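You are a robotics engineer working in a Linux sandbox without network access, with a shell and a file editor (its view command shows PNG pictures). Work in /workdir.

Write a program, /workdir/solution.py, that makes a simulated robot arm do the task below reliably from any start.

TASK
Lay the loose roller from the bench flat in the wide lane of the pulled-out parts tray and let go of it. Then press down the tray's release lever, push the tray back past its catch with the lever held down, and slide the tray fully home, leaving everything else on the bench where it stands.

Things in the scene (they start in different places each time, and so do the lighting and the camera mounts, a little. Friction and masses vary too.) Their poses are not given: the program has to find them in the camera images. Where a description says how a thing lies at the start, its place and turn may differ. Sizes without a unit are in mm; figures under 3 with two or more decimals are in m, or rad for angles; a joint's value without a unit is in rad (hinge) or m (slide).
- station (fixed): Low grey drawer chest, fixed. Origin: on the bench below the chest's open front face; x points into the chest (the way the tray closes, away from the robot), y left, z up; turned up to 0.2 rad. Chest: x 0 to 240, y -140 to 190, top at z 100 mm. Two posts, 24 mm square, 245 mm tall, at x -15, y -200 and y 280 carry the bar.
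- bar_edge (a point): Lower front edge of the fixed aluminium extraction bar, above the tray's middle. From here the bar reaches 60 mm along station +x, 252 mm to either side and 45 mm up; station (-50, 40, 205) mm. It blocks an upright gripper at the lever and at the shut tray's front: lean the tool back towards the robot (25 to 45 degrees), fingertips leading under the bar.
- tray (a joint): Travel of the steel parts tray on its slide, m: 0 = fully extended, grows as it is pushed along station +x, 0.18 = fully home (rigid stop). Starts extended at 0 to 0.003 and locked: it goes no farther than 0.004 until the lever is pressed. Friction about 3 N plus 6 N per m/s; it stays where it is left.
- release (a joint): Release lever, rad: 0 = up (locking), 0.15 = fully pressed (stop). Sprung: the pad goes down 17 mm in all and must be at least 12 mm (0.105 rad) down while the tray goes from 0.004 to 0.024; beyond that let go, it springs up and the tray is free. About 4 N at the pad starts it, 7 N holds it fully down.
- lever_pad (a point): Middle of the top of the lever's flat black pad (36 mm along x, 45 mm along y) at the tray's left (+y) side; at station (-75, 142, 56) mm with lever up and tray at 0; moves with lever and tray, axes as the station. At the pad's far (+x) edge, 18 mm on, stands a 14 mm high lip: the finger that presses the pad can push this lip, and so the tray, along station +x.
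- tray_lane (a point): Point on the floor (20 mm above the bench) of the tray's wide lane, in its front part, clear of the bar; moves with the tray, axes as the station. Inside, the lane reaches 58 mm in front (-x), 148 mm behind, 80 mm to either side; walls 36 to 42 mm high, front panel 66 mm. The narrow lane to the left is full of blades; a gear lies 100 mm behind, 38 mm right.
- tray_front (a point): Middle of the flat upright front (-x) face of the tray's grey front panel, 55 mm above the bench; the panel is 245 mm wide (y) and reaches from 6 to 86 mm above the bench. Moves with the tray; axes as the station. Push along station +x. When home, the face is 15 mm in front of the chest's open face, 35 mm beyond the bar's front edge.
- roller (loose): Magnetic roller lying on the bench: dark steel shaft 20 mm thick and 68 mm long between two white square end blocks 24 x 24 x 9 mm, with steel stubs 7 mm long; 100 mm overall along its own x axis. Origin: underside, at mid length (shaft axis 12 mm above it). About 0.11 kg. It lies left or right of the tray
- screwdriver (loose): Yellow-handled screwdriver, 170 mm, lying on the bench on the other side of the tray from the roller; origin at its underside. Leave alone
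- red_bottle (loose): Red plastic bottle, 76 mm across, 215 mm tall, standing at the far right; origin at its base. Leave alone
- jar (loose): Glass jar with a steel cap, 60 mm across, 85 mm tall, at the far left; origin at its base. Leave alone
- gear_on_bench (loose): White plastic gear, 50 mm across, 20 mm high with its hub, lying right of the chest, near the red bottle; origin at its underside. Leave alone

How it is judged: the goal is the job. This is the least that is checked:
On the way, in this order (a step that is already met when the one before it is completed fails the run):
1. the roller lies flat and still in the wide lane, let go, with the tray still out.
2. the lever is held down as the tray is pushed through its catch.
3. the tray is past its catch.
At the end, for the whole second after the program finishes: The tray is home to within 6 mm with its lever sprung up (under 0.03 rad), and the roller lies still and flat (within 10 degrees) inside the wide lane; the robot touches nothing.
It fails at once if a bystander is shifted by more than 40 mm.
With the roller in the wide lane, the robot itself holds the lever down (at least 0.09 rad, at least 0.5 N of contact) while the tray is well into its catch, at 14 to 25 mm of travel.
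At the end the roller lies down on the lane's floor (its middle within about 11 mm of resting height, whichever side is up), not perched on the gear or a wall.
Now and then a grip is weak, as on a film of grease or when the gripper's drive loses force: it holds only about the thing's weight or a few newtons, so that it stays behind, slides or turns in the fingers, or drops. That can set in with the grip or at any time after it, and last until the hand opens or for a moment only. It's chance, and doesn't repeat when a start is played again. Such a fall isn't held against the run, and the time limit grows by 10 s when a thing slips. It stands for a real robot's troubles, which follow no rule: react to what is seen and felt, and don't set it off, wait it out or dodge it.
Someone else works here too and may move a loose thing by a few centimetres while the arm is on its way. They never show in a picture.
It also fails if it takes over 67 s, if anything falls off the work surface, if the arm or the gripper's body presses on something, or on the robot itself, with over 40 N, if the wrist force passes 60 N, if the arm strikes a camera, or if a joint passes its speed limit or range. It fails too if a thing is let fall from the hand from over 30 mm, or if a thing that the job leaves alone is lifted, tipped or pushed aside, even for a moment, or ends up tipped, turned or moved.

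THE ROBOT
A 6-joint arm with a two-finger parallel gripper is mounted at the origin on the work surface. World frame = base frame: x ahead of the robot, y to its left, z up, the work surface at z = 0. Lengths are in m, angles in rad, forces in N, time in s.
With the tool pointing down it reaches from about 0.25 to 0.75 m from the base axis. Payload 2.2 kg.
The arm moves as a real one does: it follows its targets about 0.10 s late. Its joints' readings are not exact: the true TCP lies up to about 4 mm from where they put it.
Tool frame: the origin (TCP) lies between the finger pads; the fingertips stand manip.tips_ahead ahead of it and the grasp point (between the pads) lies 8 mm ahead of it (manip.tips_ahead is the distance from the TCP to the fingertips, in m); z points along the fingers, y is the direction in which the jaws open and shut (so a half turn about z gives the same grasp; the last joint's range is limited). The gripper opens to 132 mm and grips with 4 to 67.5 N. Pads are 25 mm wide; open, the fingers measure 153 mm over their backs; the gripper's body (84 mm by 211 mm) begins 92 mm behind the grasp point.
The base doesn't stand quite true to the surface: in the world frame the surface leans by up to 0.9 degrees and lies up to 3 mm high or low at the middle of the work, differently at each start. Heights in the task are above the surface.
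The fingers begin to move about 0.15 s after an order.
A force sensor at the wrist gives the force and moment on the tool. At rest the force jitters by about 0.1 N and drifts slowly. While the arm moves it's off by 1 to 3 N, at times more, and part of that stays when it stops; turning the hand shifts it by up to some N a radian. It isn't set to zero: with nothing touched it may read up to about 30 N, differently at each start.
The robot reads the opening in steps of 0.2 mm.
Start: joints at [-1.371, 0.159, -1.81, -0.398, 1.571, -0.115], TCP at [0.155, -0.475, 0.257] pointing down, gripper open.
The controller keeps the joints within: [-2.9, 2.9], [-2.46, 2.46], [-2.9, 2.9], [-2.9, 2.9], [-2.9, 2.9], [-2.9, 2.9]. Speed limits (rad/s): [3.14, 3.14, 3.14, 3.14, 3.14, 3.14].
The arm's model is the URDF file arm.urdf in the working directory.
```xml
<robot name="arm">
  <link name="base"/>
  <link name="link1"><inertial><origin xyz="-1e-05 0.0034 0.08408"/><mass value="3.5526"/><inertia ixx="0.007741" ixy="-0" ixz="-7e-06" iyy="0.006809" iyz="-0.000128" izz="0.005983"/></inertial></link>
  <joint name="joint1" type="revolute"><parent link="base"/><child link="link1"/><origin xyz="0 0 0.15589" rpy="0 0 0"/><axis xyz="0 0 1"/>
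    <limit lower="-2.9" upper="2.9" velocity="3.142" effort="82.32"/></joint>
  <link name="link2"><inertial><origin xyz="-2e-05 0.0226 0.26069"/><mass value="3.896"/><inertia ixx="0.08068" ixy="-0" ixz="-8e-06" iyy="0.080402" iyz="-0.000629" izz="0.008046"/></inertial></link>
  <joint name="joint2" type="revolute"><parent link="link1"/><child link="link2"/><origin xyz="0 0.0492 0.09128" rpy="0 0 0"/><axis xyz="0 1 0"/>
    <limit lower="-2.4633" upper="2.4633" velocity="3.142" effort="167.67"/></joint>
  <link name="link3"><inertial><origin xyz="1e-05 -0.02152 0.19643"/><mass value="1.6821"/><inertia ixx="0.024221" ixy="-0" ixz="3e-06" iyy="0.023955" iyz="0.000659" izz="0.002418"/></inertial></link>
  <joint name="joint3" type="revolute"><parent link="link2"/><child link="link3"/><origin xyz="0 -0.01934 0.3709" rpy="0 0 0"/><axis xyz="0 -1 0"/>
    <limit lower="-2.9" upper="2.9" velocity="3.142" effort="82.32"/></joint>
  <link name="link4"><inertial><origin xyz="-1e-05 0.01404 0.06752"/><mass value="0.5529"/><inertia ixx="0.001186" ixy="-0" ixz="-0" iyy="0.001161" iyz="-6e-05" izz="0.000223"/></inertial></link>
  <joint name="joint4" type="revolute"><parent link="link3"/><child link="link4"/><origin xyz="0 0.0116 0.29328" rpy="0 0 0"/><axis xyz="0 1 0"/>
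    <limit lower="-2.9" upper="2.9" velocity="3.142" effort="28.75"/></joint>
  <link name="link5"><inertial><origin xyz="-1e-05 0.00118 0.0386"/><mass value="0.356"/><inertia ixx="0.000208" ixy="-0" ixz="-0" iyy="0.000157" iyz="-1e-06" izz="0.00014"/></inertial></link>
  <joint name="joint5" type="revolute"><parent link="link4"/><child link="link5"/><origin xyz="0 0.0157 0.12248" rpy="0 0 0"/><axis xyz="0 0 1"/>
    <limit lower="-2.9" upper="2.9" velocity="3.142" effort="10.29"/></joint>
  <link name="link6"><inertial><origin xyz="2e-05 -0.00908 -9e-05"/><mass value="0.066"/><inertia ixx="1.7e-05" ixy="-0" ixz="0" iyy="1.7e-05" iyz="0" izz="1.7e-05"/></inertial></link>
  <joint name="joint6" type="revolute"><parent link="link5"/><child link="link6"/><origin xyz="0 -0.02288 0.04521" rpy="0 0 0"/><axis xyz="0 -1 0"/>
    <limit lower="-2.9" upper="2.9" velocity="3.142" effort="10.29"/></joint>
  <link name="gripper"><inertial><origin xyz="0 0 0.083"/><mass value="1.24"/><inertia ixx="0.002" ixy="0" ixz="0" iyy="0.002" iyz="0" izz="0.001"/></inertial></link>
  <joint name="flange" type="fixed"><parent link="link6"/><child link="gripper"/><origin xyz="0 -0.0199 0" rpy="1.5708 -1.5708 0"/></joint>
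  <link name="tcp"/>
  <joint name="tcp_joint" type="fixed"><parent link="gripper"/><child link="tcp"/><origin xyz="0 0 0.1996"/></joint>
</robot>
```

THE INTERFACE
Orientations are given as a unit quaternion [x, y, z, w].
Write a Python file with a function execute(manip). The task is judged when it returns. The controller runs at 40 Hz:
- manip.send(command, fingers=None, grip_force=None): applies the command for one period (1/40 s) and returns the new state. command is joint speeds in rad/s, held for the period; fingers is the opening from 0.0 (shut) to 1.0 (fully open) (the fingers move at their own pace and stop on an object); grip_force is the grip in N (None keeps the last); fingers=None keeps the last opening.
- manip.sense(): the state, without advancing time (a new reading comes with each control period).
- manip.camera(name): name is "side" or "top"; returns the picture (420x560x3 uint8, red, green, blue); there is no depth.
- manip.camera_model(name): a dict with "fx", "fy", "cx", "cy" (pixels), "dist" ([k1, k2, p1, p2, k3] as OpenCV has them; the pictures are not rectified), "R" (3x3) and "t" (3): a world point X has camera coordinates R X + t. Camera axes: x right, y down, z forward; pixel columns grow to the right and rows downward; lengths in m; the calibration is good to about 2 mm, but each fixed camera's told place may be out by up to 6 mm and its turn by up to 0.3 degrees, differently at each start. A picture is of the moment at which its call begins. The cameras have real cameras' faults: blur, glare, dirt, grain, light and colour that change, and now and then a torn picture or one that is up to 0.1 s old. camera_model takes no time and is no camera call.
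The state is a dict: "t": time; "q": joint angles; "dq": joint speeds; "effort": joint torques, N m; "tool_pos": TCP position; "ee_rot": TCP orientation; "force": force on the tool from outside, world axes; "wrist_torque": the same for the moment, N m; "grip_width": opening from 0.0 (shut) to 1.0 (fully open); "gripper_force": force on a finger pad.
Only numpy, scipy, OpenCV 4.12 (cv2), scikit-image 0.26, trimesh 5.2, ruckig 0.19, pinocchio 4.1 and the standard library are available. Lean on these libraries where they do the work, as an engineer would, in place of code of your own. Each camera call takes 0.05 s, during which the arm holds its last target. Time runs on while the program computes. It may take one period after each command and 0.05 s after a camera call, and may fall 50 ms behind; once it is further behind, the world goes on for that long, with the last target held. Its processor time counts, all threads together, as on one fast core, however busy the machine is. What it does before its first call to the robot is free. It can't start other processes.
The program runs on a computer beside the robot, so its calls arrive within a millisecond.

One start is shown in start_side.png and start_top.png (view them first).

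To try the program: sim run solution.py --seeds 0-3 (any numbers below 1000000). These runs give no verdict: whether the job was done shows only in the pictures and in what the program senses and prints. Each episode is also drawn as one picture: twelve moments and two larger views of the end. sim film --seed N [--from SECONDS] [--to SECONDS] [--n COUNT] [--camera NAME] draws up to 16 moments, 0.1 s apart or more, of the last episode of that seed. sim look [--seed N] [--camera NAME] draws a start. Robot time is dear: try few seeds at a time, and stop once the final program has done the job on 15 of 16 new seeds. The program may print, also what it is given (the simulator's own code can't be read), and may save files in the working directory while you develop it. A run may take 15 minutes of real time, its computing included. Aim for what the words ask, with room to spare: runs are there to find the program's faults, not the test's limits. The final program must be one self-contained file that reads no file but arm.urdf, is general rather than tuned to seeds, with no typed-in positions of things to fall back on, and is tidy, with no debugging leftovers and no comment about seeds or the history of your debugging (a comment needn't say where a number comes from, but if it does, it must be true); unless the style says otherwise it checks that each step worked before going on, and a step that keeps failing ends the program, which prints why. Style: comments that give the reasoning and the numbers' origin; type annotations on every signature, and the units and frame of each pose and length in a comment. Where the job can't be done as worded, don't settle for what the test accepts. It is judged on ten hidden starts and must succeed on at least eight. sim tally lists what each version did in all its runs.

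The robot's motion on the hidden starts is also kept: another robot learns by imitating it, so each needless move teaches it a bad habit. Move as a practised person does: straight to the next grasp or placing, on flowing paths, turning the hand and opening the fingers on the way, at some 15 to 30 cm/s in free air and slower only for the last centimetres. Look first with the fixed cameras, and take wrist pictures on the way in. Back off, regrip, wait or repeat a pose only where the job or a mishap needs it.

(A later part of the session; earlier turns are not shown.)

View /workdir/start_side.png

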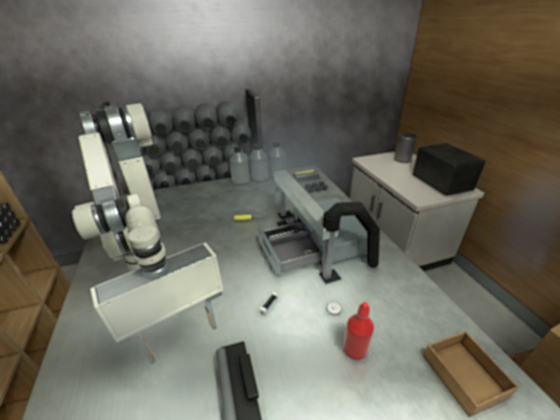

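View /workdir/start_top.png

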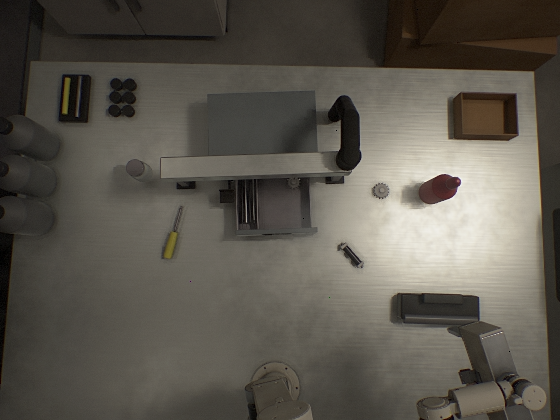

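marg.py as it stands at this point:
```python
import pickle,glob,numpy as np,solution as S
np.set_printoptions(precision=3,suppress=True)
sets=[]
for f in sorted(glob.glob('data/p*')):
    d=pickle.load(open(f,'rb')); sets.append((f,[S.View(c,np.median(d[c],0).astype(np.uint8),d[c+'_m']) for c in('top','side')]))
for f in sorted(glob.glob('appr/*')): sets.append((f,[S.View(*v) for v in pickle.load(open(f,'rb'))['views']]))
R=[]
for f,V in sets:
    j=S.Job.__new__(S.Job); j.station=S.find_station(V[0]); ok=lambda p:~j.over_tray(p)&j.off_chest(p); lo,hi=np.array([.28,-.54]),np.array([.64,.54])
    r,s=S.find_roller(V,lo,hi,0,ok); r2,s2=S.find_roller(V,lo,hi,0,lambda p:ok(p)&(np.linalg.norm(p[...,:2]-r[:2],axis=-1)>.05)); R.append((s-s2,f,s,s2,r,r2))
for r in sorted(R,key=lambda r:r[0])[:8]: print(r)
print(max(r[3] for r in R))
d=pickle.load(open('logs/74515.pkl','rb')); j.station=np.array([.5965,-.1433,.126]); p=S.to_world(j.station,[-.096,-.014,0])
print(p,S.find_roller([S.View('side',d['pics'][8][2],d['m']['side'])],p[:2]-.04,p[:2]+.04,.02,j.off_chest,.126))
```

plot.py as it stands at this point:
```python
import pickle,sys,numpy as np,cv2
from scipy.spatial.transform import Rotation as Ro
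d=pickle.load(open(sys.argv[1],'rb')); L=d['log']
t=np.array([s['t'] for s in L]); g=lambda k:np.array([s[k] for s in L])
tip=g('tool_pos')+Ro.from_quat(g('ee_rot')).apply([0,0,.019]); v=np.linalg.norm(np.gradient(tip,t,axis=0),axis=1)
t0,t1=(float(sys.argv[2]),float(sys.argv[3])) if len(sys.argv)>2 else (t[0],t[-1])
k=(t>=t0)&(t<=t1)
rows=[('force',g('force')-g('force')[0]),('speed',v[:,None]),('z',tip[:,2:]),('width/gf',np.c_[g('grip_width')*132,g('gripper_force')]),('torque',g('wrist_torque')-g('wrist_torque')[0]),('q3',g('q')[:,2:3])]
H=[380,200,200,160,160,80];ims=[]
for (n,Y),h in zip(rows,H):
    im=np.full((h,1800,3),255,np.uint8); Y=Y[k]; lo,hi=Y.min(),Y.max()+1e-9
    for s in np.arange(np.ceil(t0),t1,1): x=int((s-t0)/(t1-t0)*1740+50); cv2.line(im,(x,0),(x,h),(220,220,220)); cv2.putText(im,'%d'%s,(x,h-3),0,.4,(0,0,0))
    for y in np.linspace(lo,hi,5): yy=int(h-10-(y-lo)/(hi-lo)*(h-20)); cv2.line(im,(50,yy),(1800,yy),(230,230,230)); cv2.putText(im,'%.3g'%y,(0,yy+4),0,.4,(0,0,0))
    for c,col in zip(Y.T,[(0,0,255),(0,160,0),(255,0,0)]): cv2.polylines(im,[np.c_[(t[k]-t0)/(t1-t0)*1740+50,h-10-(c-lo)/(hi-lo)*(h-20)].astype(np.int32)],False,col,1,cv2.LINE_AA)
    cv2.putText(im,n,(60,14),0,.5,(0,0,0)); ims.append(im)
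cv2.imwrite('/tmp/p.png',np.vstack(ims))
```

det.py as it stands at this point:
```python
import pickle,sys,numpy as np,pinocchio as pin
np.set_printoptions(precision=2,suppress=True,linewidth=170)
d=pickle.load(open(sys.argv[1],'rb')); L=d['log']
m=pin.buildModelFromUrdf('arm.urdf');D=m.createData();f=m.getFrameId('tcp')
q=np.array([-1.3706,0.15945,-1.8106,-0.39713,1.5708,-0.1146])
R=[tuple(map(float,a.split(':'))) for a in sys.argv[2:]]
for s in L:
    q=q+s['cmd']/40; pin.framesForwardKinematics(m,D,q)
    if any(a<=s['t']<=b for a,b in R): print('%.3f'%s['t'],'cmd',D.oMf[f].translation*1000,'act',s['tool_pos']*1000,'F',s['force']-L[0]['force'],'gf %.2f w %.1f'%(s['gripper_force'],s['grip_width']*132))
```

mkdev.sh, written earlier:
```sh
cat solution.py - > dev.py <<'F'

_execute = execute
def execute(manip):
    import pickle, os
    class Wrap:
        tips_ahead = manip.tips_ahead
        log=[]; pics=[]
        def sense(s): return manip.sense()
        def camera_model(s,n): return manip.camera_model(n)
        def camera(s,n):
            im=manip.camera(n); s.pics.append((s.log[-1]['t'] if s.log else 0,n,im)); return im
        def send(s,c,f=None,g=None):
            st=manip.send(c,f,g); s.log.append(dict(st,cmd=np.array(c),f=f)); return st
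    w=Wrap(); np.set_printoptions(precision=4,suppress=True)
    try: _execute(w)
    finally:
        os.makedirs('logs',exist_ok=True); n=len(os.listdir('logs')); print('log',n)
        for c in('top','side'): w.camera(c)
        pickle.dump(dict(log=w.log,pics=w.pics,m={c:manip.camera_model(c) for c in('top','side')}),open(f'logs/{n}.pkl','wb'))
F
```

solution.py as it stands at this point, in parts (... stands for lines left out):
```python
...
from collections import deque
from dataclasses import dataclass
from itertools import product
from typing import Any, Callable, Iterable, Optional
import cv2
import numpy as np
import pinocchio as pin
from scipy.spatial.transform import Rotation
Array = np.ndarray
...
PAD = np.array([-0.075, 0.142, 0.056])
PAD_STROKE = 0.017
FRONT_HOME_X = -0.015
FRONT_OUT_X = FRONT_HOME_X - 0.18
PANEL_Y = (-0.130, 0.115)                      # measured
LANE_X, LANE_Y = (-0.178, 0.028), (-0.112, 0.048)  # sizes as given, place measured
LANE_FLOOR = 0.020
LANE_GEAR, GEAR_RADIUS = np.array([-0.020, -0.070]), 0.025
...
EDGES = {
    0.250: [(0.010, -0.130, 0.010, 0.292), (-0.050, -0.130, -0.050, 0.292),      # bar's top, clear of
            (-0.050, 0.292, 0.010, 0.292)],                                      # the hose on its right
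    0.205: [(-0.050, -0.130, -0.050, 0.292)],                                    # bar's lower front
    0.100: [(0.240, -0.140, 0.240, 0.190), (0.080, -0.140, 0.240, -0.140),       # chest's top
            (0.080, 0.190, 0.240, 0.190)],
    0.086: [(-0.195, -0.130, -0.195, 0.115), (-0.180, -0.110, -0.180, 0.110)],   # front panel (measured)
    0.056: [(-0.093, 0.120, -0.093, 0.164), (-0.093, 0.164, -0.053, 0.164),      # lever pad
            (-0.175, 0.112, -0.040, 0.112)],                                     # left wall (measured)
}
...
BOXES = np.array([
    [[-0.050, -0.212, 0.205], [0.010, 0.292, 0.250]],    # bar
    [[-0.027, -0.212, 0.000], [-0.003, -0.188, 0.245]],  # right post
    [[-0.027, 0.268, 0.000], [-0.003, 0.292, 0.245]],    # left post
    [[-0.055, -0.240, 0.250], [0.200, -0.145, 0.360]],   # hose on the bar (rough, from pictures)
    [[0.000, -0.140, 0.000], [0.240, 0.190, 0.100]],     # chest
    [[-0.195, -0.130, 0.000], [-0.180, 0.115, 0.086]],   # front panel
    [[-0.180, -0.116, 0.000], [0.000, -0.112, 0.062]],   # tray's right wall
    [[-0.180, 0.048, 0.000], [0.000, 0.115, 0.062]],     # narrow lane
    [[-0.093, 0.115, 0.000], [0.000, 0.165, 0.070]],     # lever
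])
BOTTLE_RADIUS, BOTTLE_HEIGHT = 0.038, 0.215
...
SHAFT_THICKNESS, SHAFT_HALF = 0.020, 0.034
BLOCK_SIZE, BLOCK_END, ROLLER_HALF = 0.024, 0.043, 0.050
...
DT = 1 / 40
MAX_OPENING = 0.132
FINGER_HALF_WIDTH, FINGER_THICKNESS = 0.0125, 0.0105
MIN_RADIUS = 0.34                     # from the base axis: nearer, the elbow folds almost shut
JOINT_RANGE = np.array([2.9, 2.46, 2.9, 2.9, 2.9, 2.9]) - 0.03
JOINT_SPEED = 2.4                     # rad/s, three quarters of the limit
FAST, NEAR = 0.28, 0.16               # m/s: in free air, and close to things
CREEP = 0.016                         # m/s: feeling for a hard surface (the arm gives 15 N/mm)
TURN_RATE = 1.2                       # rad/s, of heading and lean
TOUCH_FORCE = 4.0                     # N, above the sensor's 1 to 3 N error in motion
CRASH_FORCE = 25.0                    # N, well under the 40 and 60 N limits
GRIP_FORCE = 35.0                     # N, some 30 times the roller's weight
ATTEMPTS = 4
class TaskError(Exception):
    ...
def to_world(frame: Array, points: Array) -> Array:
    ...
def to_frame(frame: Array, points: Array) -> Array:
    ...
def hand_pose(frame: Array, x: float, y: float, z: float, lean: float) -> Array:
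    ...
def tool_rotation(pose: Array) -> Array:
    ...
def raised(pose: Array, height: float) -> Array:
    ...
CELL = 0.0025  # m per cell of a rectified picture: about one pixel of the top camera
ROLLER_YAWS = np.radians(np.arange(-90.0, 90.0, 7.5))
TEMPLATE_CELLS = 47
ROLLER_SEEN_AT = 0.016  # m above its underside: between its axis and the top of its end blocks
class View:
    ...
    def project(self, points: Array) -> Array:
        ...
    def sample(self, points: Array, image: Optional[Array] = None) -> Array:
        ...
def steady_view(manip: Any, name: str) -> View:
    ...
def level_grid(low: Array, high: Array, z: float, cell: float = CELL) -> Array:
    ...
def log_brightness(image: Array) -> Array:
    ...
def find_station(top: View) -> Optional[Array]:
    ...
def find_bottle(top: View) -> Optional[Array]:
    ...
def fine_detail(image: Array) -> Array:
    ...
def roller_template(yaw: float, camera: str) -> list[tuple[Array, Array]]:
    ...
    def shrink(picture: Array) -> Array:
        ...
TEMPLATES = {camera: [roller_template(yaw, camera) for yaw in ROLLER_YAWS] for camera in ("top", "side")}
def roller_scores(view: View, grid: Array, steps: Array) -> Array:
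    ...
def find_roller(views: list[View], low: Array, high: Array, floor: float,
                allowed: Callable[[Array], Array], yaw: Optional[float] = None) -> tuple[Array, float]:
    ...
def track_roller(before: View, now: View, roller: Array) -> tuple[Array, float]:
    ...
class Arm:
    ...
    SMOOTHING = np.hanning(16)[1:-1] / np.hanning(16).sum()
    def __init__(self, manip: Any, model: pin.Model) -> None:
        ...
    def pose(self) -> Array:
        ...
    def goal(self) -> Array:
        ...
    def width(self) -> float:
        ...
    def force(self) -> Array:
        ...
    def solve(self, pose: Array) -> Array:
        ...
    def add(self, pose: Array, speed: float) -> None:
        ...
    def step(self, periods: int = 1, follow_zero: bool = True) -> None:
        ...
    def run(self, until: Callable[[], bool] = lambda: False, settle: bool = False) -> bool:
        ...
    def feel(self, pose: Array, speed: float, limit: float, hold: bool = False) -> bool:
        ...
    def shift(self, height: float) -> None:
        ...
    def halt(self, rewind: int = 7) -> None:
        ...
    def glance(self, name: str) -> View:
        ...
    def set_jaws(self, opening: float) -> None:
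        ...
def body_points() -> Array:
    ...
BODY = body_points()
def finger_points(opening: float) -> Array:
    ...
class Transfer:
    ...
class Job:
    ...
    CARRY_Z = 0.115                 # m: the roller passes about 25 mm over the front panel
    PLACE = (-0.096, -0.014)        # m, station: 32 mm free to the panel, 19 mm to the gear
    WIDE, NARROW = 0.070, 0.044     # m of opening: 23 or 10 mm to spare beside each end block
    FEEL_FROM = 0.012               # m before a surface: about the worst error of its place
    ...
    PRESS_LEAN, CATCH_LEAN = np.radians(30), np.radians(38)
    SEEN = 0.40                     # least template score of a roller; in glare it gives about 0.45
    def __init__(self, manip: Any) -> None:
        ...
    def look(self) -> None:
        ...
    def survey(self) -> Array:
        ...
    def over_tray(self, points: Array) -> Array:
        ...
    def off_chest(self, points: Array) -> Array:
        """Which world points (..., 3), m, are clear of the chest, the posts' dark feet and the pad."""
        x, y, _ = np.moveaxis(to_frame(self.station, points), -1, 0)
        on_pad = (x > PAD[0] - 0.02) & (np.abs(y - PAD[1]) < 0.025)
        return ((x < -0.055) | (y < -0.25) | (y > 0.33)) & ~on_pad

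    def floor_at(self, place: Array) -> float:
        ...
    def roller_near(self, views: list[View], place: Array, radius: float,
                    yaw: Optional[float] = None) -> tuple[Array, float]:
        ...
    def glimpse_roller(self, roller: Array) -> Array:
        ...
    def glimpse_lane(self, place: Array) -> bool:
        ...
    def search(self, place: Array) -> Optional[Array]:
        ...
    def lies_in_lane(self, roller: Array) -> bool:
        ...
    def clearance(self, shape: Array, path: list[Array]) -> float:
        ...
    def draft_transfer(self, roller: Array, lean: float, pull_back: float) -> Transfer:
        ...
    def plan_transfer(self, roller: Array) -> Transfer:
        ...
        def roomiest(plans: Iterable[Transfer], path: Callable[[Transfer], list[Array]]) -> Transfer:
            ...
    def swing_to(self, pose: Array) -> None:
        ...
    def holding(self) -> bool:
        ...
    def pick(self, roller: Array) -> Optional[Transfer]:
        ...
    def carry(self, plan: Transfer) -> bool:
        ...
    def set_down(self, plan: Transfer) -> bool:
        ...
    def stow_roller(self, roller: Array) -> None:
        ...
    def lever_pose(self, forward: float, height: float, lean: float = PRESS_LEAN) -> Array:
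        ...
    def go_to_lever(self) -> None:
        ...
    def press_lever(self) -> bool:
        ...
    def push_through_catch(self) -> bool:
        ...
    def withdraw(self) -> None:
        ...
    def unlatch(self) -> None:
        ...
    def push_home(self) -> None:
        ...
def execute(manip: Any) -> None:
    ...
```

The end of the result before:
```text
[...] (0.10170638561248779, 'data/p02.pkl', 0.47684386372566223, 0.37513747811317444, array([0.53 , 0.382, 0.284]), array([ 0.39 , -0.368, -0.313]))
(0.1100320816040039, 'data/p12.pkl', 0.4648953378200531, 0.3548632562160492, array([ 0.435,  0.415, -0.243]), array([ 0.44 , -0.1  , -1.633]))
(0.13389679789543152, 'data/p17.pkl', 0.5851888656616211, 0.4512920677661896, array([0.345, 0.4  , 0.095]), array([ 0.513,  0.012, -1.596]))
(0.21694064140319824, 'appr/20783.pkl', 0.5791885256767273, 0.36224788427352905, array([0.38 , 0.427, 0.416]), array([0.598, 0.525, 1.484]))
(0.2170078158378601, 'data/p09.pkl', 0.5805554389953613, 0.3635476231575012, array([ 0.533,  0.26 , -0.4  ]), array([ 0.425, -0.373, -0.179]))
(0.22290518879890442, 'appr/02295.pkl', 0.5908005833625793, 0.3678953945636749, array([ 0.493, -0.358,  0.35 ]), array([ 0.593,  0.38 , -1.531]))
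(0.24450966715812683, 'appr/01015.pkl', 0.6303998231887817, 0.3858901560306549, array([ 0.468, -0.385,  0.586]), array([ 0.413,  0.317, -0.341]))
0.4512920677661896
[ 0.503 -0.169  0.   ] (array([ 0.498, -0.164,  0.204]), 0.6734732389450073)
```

```bash
cd /workdir; python3 - <<'E'
s=open('solution.py').read()
def rep(a,b):
    global s
    assert s.count(a)==1,a
    s=s.replace(a,b)
rep('''are clear of the chest, the posts' dark feet and the pad."""''','''are clear of the station's parts that can pass for a roller."""''')
rep("""        on_pad = (x > PAD[0] - 0.02) & (np.abs(y - PAD[1]) < 0.025)
        return ((x < -0.055) | (y < -0.25) | (y > 0.33)) & ~on_pad
""","""        under_bar = (x > -0.055) & (y > -0.25) & (y < 0.33)  # with the posts' dark feet
        pad = (x > PAD[0] - 0.02) & (np.abs(y - PAD[1]) < 0.025)
        panel = (np.abs(x - FRONT_OUT_X) < 0.02) & (y > PANEL_Y[0]) & (y < PANEL_Y[1])
        return ~(under_bar | pad | panel)
""")
s=s.replace("off_chest","off_station")
open('solution.py','w').write(s)
E
sed -i s/off_chest/off_station/g marg.py; python3 marg.py | cut -c1-170 | head -9; sh mkdev.sh; sim run dev.py --seeds 35,37,100-107 | grep -v -e drawn -e printed
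```

```text
(0.06190630793571472, 'appr/08860.pkl', 0.463636577129364, 0.4017302691936493, array([ 0.49 ,  0.285, -0.459]), array([ 0.485, -0.09 , -1.331]))
(0.10170638561248779, 'data/p02.pkl', 0.47684386372566223, 0.37513747811317444, array([0.53 , 0.382, 0.284]), array([ 0.39 , -0.368, -0.313]))
(0.1100320816040039, 'data/p12.pkl', 0.4648953378200531, 0.3548632562160492, array([ 0.435,  0.415, -0.243]), array([ 0.44 , -0.1  , -1.633]))
(0.13389679789543152, 'data/p17.pkl', 0.5851888656616211, 0.4512920677661896, array([0.345, 0.4  , 0.095]), array([ 0.513,  0.012, -1.596]))
(0.21694064140319824, 'appr/20783.pkl', 0.5791885256767273, 0.36224788427352905, array([0.38 , 0.427, 0.416]), array([0.598, 0.525, 1.484]))
(0.2170078158378601, 'data/p09.pkl', 0.5805554389953613, 0.3635476231575012, array([ 0.533,  0.26 , -0.4  ]), array([ 0.425, -0.373, -0.179]))
(0.22290518879890442, 'appr/02295.pkl', 0.5908005833625793, 0.3678953945636749, array([ 0.493, -0.358,  0.35 ]), array([ 0.593,  0.38 , -1.531]))
(0.24450966715812683, 'appr/01015.pkl', 0.6303998231887817, 0.3858901560306549, array([ 0.468, -0.385,  0.586]), array([ 0.413,  0.317, -0.341]))
0.4512920677661896
seed 35: ran (20.45 s, 1.12 s of it while the program computed)
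  peaks (forces smoothed over 0.04 s; joint_speed as a share of its limit): {'wrist_N': 21.34, 'joint_speed': 0.4}; upsets: ['roller was moved 22 mm at 3.7 s']
    survey [ 0.6786 -0.1024  0.168 ] [ 0.5972 -0.4394] [0.5225 0.25   0.8369] 0.6957827210426331
    tight 0.022 5 [0.5225 0.25   0.0032 0.4006 0.2618]
    tight 0.022 2 [0.5225 0.25   0.0032 0.4006 0.2618]
    track 4.58 (array([0.525 , 0.2275, 0.8369]), 0.8545156717300415)
    MOVED
    tight 0.024 5 [0.525  0.2275 0.0032 0.4006 0.2618]
    tight 0.024 2 [0.525  0.2275 0.0032 0.4006 0.2618]
    touch [0.0011 0.0004 0.0031 0.0012 0.0043]
    width 0.01938313689936537 35.05508378076712
    place True [ 0.0015 -0.0004  0.0007  0.0008  0.0043] 0.01972620126926564
    near 12.05 1 (array([ 0.5863, -0.1297,  0.4022]), 0.41381916403770447)
    lever True 0.017019043691238273
    home True -0.0011172410067599205
    The roller is in the lane and the tray is home.
    log 02205
seed 37: ran (31.77 s, 1.77 s of it while the program computed)
  peaks (forces smoothed over 0.04 s; joint_speed as a share of its limit): {'wrist_N': 33.54, 'joint_speed': 0.48}
    survey [0.6542 0.0905 0.084 ] [ 0.5867 -0.4553] [ 0.49    0.285  -0.4589] 0.463636577129364
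    track 4.72 (array([ 0.49  ,  0.285 , -0.4589]), 0.993398904800415)
    touch [ 0.0009  0.0005 -0.004  -0.0007  0.0021]
    width 0.01938313689936537 35.36625726968964
    The roller isn't where it should be; looking for it.
    near 8.84 2 (array([ 0.489 ,  0.2872, -0.4301]), 0.4604072570800781)
    track 10.18 (array([ 0.489 ,  0.2872, -0.4301]), 0.986848771572113)
    touch [ 0.0009  0.0006 -0.004  -0.0005  0.0022]
    width 0.01938313689936537 35.30157004104403
    The roller isn't where it should be; looking for it.
    near 14.36 2 (array([ 0.4748,  0.2961, -0.6332]), 0.527765154838562)
    track 15.88 (array([ 0.4748,  0.2961, -0.6332]), 0.9871039986610413)
    touch [ 0.0008  0.0007 -0.0043 -0.0005  0.0013]
    width 0.01938313689936537 34.98588535620698
    place True [ 0.0016 -0.0009 -0.0009 -0.0016  0.005 ] 0.01938313689936537
    near 23.45 1 (array([0.5622, 0.0735, 0.0506]), 0.7518113851547241)
    lever True 0.02041376901287246
    home True 0.0025947419136321016
    The roller is in the lane and the tray is home.
    log 47488
seed 100: ran (8.25 s, 0.78 s of it while the program computed)
  peaks (forces smoothed over 0.04 s; joint_speed as a share of its limit): {'wrist_N': 31.49, 'joint_speed': 0.32}
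    survey [ 0.594  0.106 -0.182] [ 0.5982 -0.4646] [ 0.54   -0.3475  0.5285] 0.7098408937454224
    tight 0.017 9 [ 0.54   -0.3475  0.0053  0.0921  0.4363]
    tight 0.017 4 [ 0.54   -0.3475  0.0053  0.0921  0.4363]
    track 2.65 (array([ 0.54  , -0.3475,  0.5285]), 0.9788520336151123)
    touch [ 0.0009 -0.0008  0.0007  0.0016  0.0029]
    width 0.01938313689936537 34.995043873786926
    Stopped: the hand ran into something at [ 0.489 -0.077  0.116].
    log 54279
seed 101: ran (18.93 s, 1.08 s of it while the program computed)
  peaks (forces smoothed over 0.04 s; joint_speed as a share of its limit): {'wrist_N': 22.55, 'joint_speed': 0.41}
    survey [ 0.6297 -0.121   0.042 ] [ 0.5671 -0.4525] [ 0.4275 -0.4075  0.1272] 0.6610783934593201
    track 2.96 (array([ 0.4275, -0.4075,  0.1272]), 0.8679854273796082)
    touch [ 0.0007 -0.0009 -0.0002  0.0002  0.0019]
    width 0.01938313689936537 34.97689425945282
    place True [ 0.0015 -0.0006 -0.0001  0.0006  0.0048] 0.01938313689936537
    near 10.33 1 (array([ 0.5344, -0.139 ,  0.0634]), 0.49759218096733093)
    lever True 0.019729722654579195
    home True -0.0029838773176232673
    The roller is in the lane and the tray is home.
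    log 86636
seed 102: ran (19.65 s, 1.07 s of it while the program computed)
  peaks (forces smoothed over 0.04 s; joint_speed as a share of its limit): {'wrist_N': 30.49, 'joint_speed': 0.32}; upsets: ['roller was moved 26 mm at 3.9 s']
    survey [ 0.6332 -0.009  -0.07  ] [ 0.6018 -0.4504] [0.5    0.2825 0.2686] 0.6569420695304871
    track 4.62 (array([0.475 , 0.29  , 0.2686]), 0.8917230367660522)
    MOVED
    touch [0.001  0.0005 0.0016 0.0006 0.0037]
    width 0.01938313689936537 34.99618649482727
    place True [ 0.0015 -0.0011 -0.0008 -0.0017  0.0054] 0.01938313689936537
    near 11.93 1 (array([ 0.539 , -0.0112, -0.0854]), 0.7786041498184204)
    lever True 0.010487623952505694
    home True 0.006542758420505123
    The roller is in the lane and the tray is home.
    log 46924
seed 103: ran (18.58 s, 0.63 s of it while the program computed)
  peaks (forces smoothed over 0.04 s; joint_speed as a share of its limit): {'wrist_N': 23.73, 'joint_speed': 0.34}; upsets: ['roller was moved 18 mm at 1.9 s']
    survey [0.6543 0.0886 0.154 ] [ 0.5998 -0.4781] [ 0.455  -0.2075  0.2106] 0.7250182032585144
    track 2.51 (array([ 0.455 , -0.225 ,  0.2106]), 0.9263203144073486)
    MOVED
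    touch [ 0.0009 -0.0007 -0.0026  0.0002  0.0024]
    width 0.01938313689936537 34.99992370605469
    place True [ 0.0014 -0.     -0.0011  0.0002  0.0044] 0.01938313689936537
    near 10.13 1 (array([0.5591, 0.07  , 0.1427]), 0.8263985514640808)
    lever True 0.018782346204345726
    home True -0.0008512471786621262
    The roller is in the lane and the tray is home.
    log 09303
seed 104: ran (21.48 s, 1.66 s of it while the program computed)
  peaks (forces smoothed over 0.04 s; joint_speed as a share of its limit): {'wrist_N': 24.11, 'joint_speed': 0.31}
    survey [ 0.6752 -0.0146 -0.154 ] [ 0.6223 -0.5089] [0.43   0.2825 0.8644] 0.6675843596458435
    track 5.21 (array([0.43  , 0.2825, 0.8644]), 0.8297466039657593)
    touch [0.0009 0.0005 0.0031 0.0011 0.0036]
    width 0.01938313689936537 34.99851644039154
    place True [ 0.0016 -0.0003  0.0001 -0.0002  0.0054] 0.01938313689936537
    near 12.53 1 (array([ 0.5757, -0.0088, -0.1414]), 0.6567215323448181)
    lever True 0.0188901809518551
    home True -0.00881487297613788
    The roller is in the lane and the tray is home.
    log 95855
seed 105: ran (19.22 s, 0.89 s of it while the program computed)
  peaks (forces smoothed over 0.04 s; joint_speed as a share of its limit): {'wrist_N': 23.5, 'joint_speed': 0.32}; upsets: ['roller was moved 29 mm at 3.7 s']
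    survey [0.63   0.0025 0.    ] [ 0.6137 -0.4266] [ 0.455   0.26   -0.1911] 0.5696269273757935
    track 4.32 (array([ 0.4775,  0.2775, -0.1911]), 0.9119025468826294)
    MOVED
    touch [ 0.0009  0.0004  0.0036 -0.0006  0.0029]
    width 0.01938313689936537 35.776275318405624
    place True [ 0.0014 -0.0012  0.0038 -0.0016  0.0048] 0.01938313689936537
    near 11.37 1 (array([ 0.5365, -0.0015,  0.0009]), 0.8088120222091675)
    lever True 0.011540319045632318
    home True 0.005495694601588982
    The roller is in the lane and the tray is home.
    log 30849
seed 106: ran (21.13 s, 0.98 s of it while the program computed)
  peaks (forces smoothed over 0.04 s; joint_speed as a share of its limit): {'wrist_N': 22.56, 'joint_speed': 0.31}
    survey [ 0.6915 -0.0231 -0.014 ] [ 0.6227 -0.4406] [0.475  0.3925 0.7851] 0.6227472424507141
    track 4.91 (array([0.475 , 0.3925, 0.7851]), 0.7193893790245056)
    track 5.01 (array([0.475 , 0.3925, 0.7851]), 0.989533007144928)
    touch [0.0009 0.0005 0.0033 0.0001 0.0035]
    width 0.01938313689936537 34.98771091039428
    place True [ 0.0012 -0.0012  0.001  -0.0013  0.0042] 0.01938313689936537
    near 12.58 1 (array([ 0.5953, -0.0382, -0.0124]), 0.7963876724243164)
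    lever True 0.01735138666065393
    home True -0.0025285935985589897
    The roller is in the lane and the tray is home.
    log 93897
seed 107: ran (20.8 s, 1.12 s of it while the program computed)
  peaks (forces smoothed over 0.04 s; joint_speed as a share of its limit): {'wrist_N': 21.27, 'joint_speed': 0.39}
    survey [ 0.6693 -0.0287  0.084 ] [ 0.6386 -0.4486] [ 0.46    0.265  -0.6235] 0.587037980556488
    track 4.58 (array([ 0.46  ,  0.265 , -0.6235]), 0.9372960329055786)
    touch [ 0.0009  0.0005 -0.0006 -0.0006  0.0016]
    width 0.01938313689936537 35.39373253219778
    place True [0.0015 0.0001 0.0008 0.0008 0.005 ] 0.019211604714415232
    near 12.1 1 (array([ 0.5723, -0.0557,  0.0934]), 0.791113018989563)
    lever True 0.019808897990074015
    home True -0.004979323863270085
    The roller is in the lane and the tray is home.
    log 59046
10 run
```

```bash
cd /workdir; sim film --seed 100 --from 6.0 --to 8.2 --n 8 --camera side; python3 plot.py logs/47488.pkl 5 16; python3 det.py logs/54279.pkl 6.2:7.0 | tail -14; python3 det.py logs/47488.pkl 6.9:8.0;  sim film --seed 37 --from 6.6 --to 8.1 --n 12 --camera top; sim tally
```

View /tmp/p.png

```text
picture: /workdir/pics/part_0_100.png
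6.525 cmd [ 485.19 -120.85  132.24] act [ 486.72 -147.19  132.84] F [-0.58 -0.3   0.48] gf 14.26 w 19.6
6.550 cmd [ 484.95 -113.86  132.24] act [ 486.49 -140.21  132.83] F [-0.3  -0.53 -0.06] gf 14.26 w 19.6
6.575 cmd [ 484.72 -106.87  132.24] act [ 486.26 -133.22  132.81] F [ 0.29 -1.63  0.22] gf 14.26 w 19.6
6.600 cmd [484.48 -99.88 132.24] act [ 486.03 -126.23  132.78] F [ 0.1  -0.97 -0.14] gf 14.26 w 19.6
6.625 cmd [484.24 -92.89 132.24] act [ 485.8  -119.24  132.76] F [-0.    0.03  0.6 ] gf 14.26 w 19.6
6.650 cmd [484.01 -85.9  132.24] act [ 485.57 -112.26  132.78] F [0.85 0.14 0.35] gf 14.26 w 19.6
6.675 cmd [483.77 -78.91 132.24] act [ 485.35 -105.27  132.83] F [ 2.18  0.5  -0.24] gf 14.26 w 19.6
6.700 cmd [483.54 -71.92 132.24] act [485.05 -98.74 132.94] F [ 0.63 -3.83 -0.38] gf 14.22 w 20.2
6.725 cmd [483.3  -64.93 132.24] act [484.43 -94.32 133.18] F [  1.92 -20.33  -1.82] gf 36.47 w 20.9
6.750 cmd [483.07 -57.95 132.24] act [483.67 -91.23 133.56] F [ -6.58 -30.    -1.03] gf 38.31 w 22.0
6.775 cmd [482.84 -50.96 132.24] act [483.   -86.95 133.64] F [-10.48 -34.16  -0.45] gf 40.48 w 23.7
6.800 cmd [484.14 -71.21 132.07] act [482.44 -81.76 133.62] F [-10.86 -33.8   -0.28] gf 42.77 w 26.2
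6.825 cmd [484.56 -91.74 132.14] act [482.01 -76.87 133.45] F [-14.17 -25.51   2.43] gf 46.38 w 28.8
6.850 cmd [484.48 -99.88 132.24] act [481.55 -76.14 132.82] F [-21.88 -16.72   3.86] gf 41.89 w 29.3
6.917 cmd [485.61 287.19  18.21] act [486.48 287.63  17.55] F [-9.53 -3.6  15.14] gf 7.88 w 70.0
6.942 cmd [485.61 287.19  18.21] act [486.48 287.63  17.55] F [-9.4  -3.62 15.18] gf 7.63 w 70.0
6.967 cmd [485.61 287.19  18.21] act [486.49 287.64  17.57] F [-9.28 -3.66 14.93] gf 7.25 w 70.0
6.992 cmd [485.61 287.19  18.22] act [486.49 287.64  17.56] F [-9.37 -3.63 15.07] gf 7.63 w 70.2
7.017 cmd [485.61 287.19  18.25] act [486.49 287.64  17.56] F [-9.39 -3.51 14.99] gf 7.50 w 70.2
7.042 cmd [485.61 287.19  18.31] act [486.49 287.64  17.56] F [-9.31 -3.54 14.94] gf 7.41 w 70.2
7.067 cmd [485.61 287.19  18.4 ] act [486.48 287.64  17.56] F [-9.38 -3.35 14.92] gf 7.54 w 70.2
7.092 cmd [485.61 287.19  18.52] act [486.48 287.64  17.56] F [-9.33 -3.43 14.95] gf 7.48 w 70.2
7.117 cmd [485.61 287.19  18.68] act [486.44 287.15  17.43] F [-15.54 -11.74  18.63] gf 9.35 w 68.1
7.142 cmd [485.61 287.19  18.87] act [486.72 286.61  17.46] F [ -9.58 -11.2   14.99] gf 7.39 w 64.0
7.167 cmd [485.61 287.19  19.05] act [486.92 286.38  17.5 ] F [-5.55 -9.73 12.02] gf 5.78 w 58.7
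7.192 cmd [485.61 287.19  19.24] act [487.02 286.15  17.47] F [ -5.82 -10.57  11.84] gf 5.90 w 52.7
7.217 cmd [485.61 287.19  19.4 ] act [487.14 286.08  17.5 ] F [-4.27 -8.28 10.19] gf 4.71 w 46.3
7.242 cmd [485.61 287.19  19.52] act [487.17 285.96  17.47] F [-4.58 -8.83  9.54] gf 4.76 w 39.5
7.267 cmd [485.61 287.19  19.61] act [487.21 285.97  17.48] F [-3.28 -7.32  8.15] gf 3.87 w 32.8
7.292 cmd [485.61 287.19  19.67] act [487.2  285.97  17.46] F [-3.46 -7.1   7.41] gf 3.65 w 25.7
7.317 cmd [485.61 287.19  19.7 ] act [487.17 286.01  17.43] F [-4.69 -3.46  9.12] gf 36.46 w 19.4
7.342 cmd [485.61 287.19  19.71] act [487.17 285.99  17.44] F [-2.24 -5.98  7.25] gf 35.42 w 19.4
7.367 cmd [485.61 287.19  19.71] act [487.18 285.98  17.44] F [-1.85 -5.82  6.91] gf 35.39 w 19.4
7.392 cmd [485.61 287.19  19.71] act [487.18 285.99  17.44] F [-2.08 -5.79  7.17] gf 35.37 w 19.4
7.417 cmd [485.61 287.19  19.73] act [487.18 285.99  17.44] F [-1.9  -5.71  6.86] gf 35.37 w 19.4
7.442 cmd [485.61 287.19  19.84] act [487.18 285.99  17.44] F [-2.07 -5.86  7.02] gf 35.37 w 19.4
7.467 cmd [485.61 287.19  20.13] act [487.18 285.99  17.44] F [-1.96 -5.87  6.97] gf 35.37 w 19.4
7.492 cmd [485.61 287.19  20.71] act [487.15 285.98  17.46] F [-1.27 -5.57  5.29] gf 35.44 w 19.4
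7.517 cmd [485.61 287.19  21.67] act [487.06 286.35  17.57] F [ 1.82 -0.98  2.63] gf 27.89 w 19.4
7.542 cmd [485.61 287.19  23.11] act [486.73 286.69  17.62] F [-0.72  0.15  0.83] gf 12.05 w 19.7
7.567 cmd [485.61 287.19  25.07] act [486.56 286.55  17.86] F [ 0.27 -1.01 -0.5 ] gf 5.07 w 19.7
7.592 cmd [485.61 287.19  27.54] act [486.28 286.49  18.39] F [-0.58 -0.11 -1.1 ] gf 3.78 w 19.7
7.617 cmd [485.61 287.19  30.48] act [486.17 286.36  19.47] F [-0.12 -0.59 -1.76] gf 3.42 w 19.9
7.642 cmd [485.61 287.19  33.81] act [486.12 286.36  21.15] F [-0.54 -1.39 -1.71] gf 3.30 w 19.9
7.667 cmd [485.61 287.19  37.43] act [486.18 286.38  23.45] F [-0.51 -1.7  -1.67] gf 3.26 w 19.7
7.692 cmd [485.61 287.19  41.23] act [486.32 286.45  26.36] F [-0.58 -2.26 -1.52] gf 3.20 w 19.7
7.717 cmd [485.61 287.19  45.13] act [486.55 286.58  29.84] F [-0.1  -1.72  0.62] gf 2.68 w 18.5
7.742 cmd [485.61 287.19  49.12] act [486.88 286.72  33.75] F [-0.6  -2.35  1.56] gf 2.55 w 14.1
7.767 cmd [485.61 287.19  53.23] act [487.05 286.91  37.76] F [ 0.81 -0.65 -0.3 ] gf 0.00 w 8.4
7.792 cmd [485.61 287.19  57.51] act [487.13 286.93  41.78] F [ 0.88 -0.7   0.25] gf 0.00 w 5.0
7.817 cmd [485.58 287.18  61.94] act [487.08 286.91  45.81] F [ 0.69 -1.63 -0.89] gf 0.00 w 2.9
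7.842 cmd [485.45 287.1   66.5 ] act [486.94 286.84  49.85] F [-0.08  0.69 -1.28] gf 0.00 w 1.7
7.867 cmd [485.09 286.88  71.14] act [486.74 286.69  53.94] F [ 0.14 -0.16  0.32] gf 0.00 w 1.0
7.892 cmd [484.38 286.45  75.8 ] act [486.46 286.56  58.11] F [-0.48 -0.69  0.01] gf 0.00 w 0.7
7.917 cmd [483.18 285.73  80.44] act [486.2  286.39  62.48] F [ 0.35 -0.63  0.36] gf 0.00 w 0.5
7.942 cmd [481.41 284.67  85.02] act [486.   286.38  67.13] F [ 0.02 -0.17 -1.04] gf 0.00 w 2.4
7.967 cmd [478.99 283.21  89.51] act [485.98 286.53  72.24] F [-0.12 -2.19 -1.7 ] gf 0.00 w 6.5
7.992 cmd [475.94 281.38  93.9 ] act [485.99 286.72  77.79] F [ 2.58 -0.08 -0.01] gf 0.00 w 11.8
picture: /workdir/pics/part_1_37.png
version 1, probe.py: 30 runs, on seeds 0-29; peak wrist force 0 N, highest fall 0 mm, largest shift of a thing to be left alone 0 mm
version 2, dev.py: 2 runs, on seeds 0-1; peak wrist force 41 N, highest fall 0 mm, largest shift of a thing to be left alone 178 mm
version 3, dev.py: 6 runs, on seeds 2-7; peak wrist force 25 N, highest fall 0 mm, largest shift of a thing to be left alone 179 mm
version 4, dev.py: 8 runs, on seeds 8-15; peak wrist force 27 N, highest fall 0 mm, largest shift of a thing to be left alone 179 mm
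version 5, dev2.py: 12 runs, on seeds 30-41; peak wrist force 2 N, highest fall 0 mm, largest shift of a thing to be left alone 0 mm
version 6, dev.py: 10 runs, on seeds 35,37,100-107; peak wrist force 34 N, highest fall 10 mm, largest shift of a thing to be left alone 178 mm
The program as it stands hasn't run.
```

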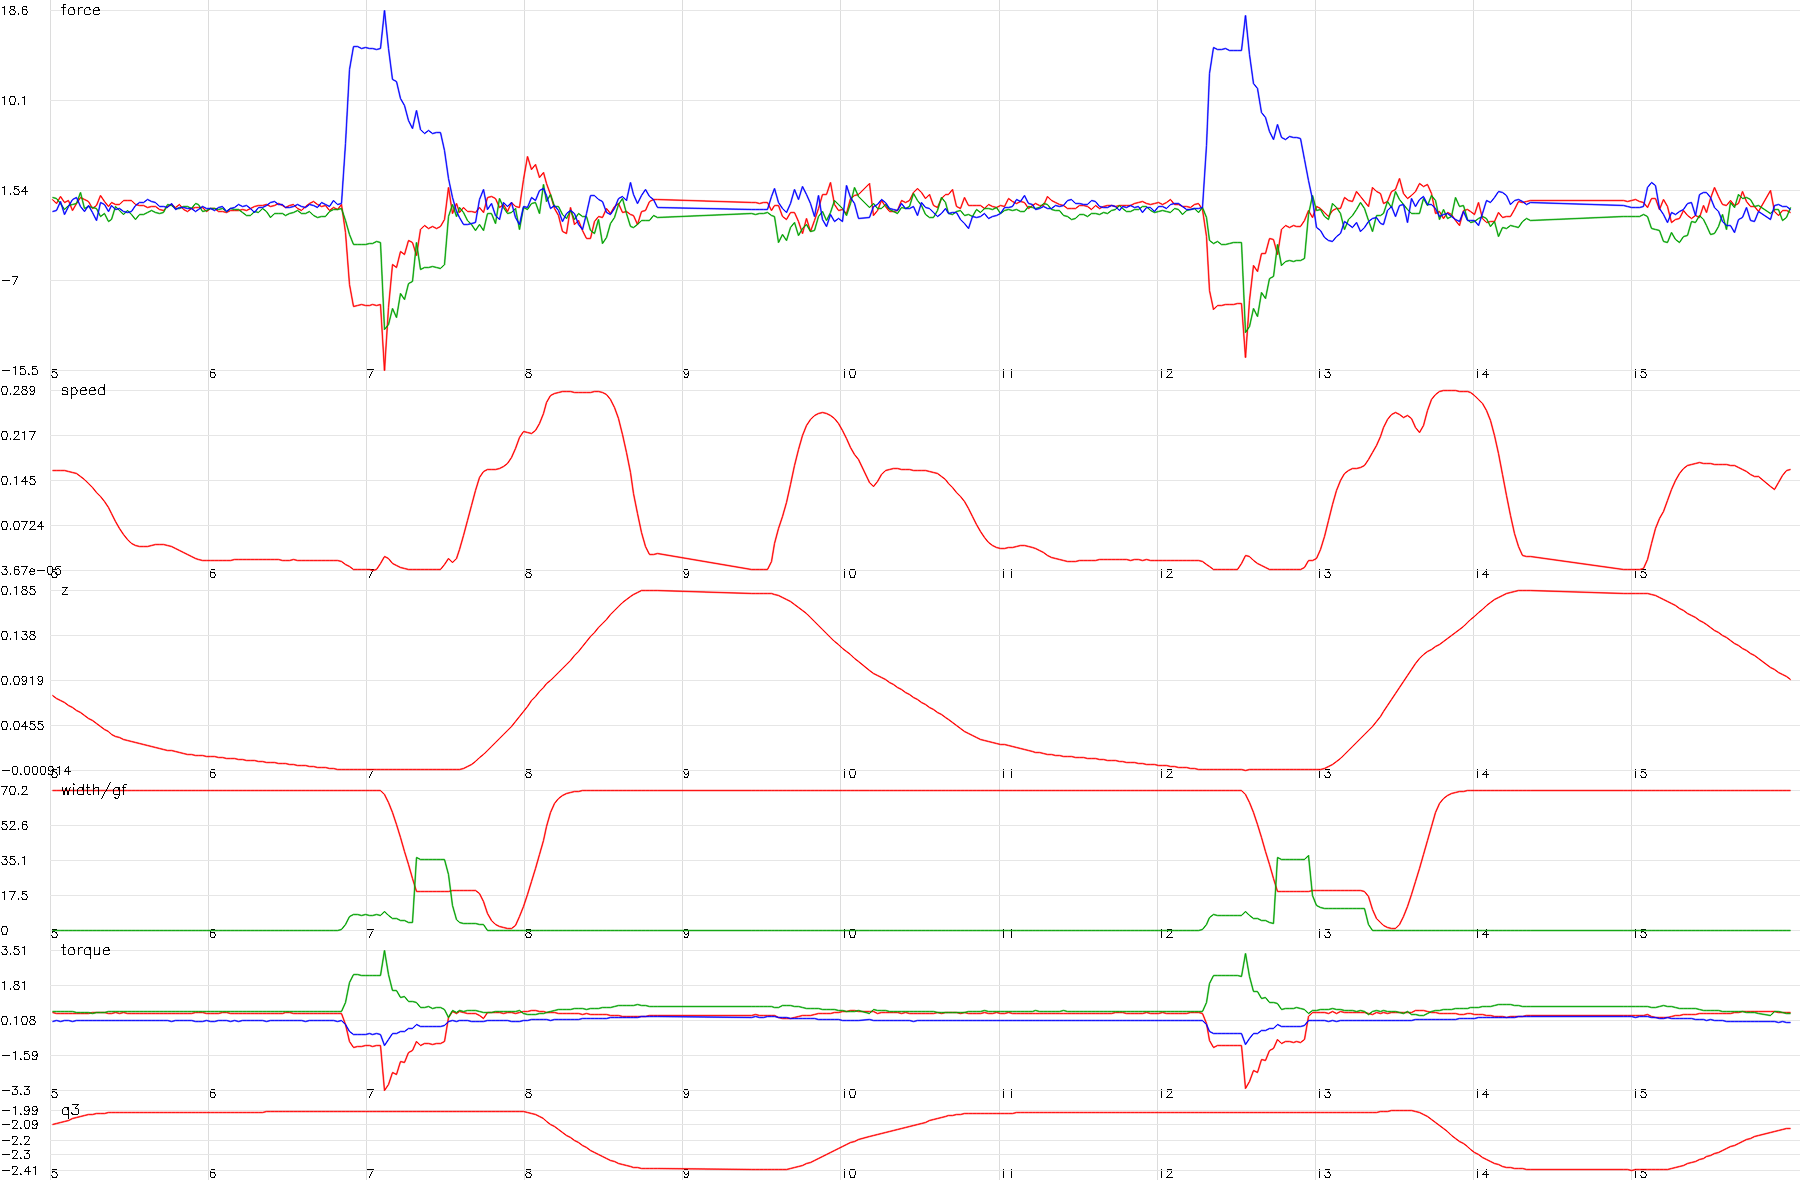

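View /workdir/pics/part_0_100.png

```bash
cd /workdir; sim film --seed 100 --from 6.0 --to 8.2 --n 6 --camera top;  python3 plot.py logs/54279.pkl 3 7
```

View /tmp/p.png

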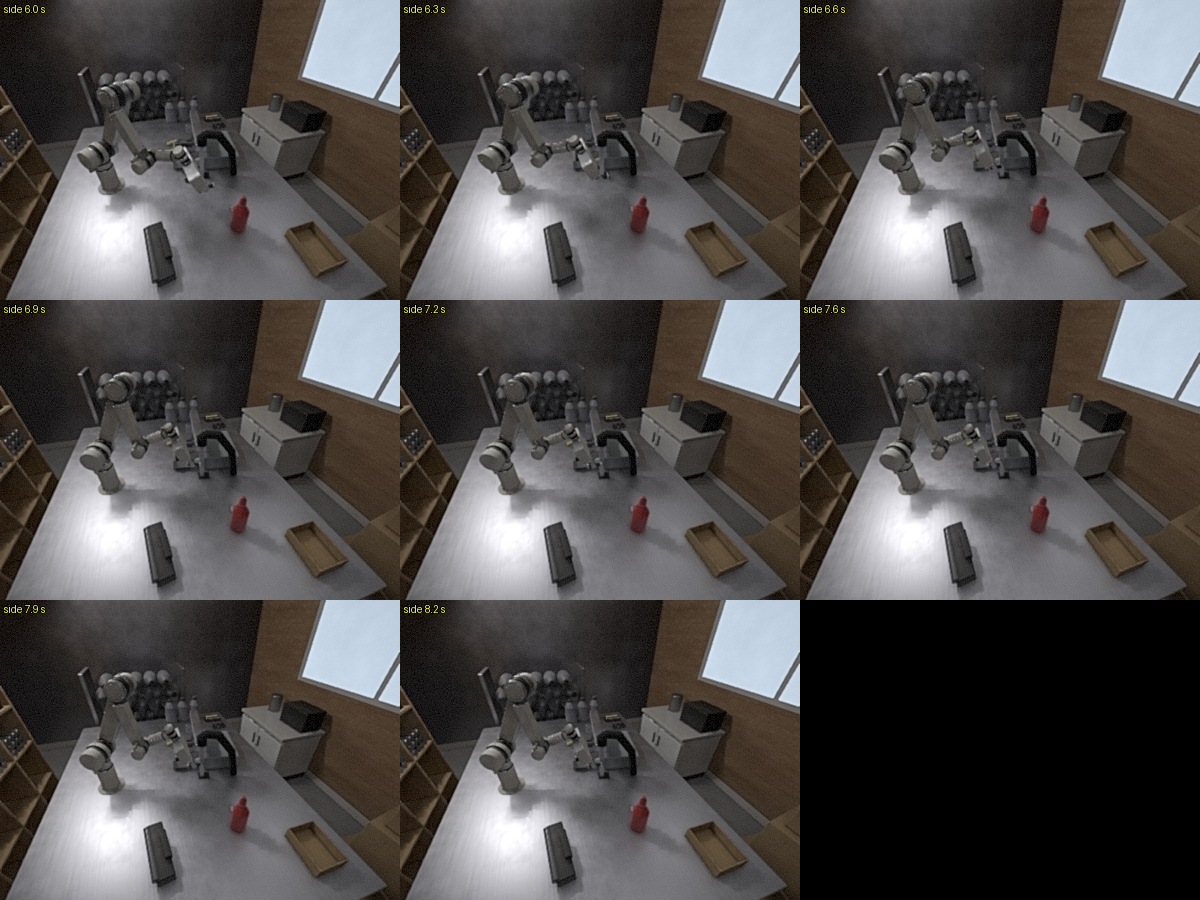

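```text
picture: /workdir/pics/part_2_100.png
```

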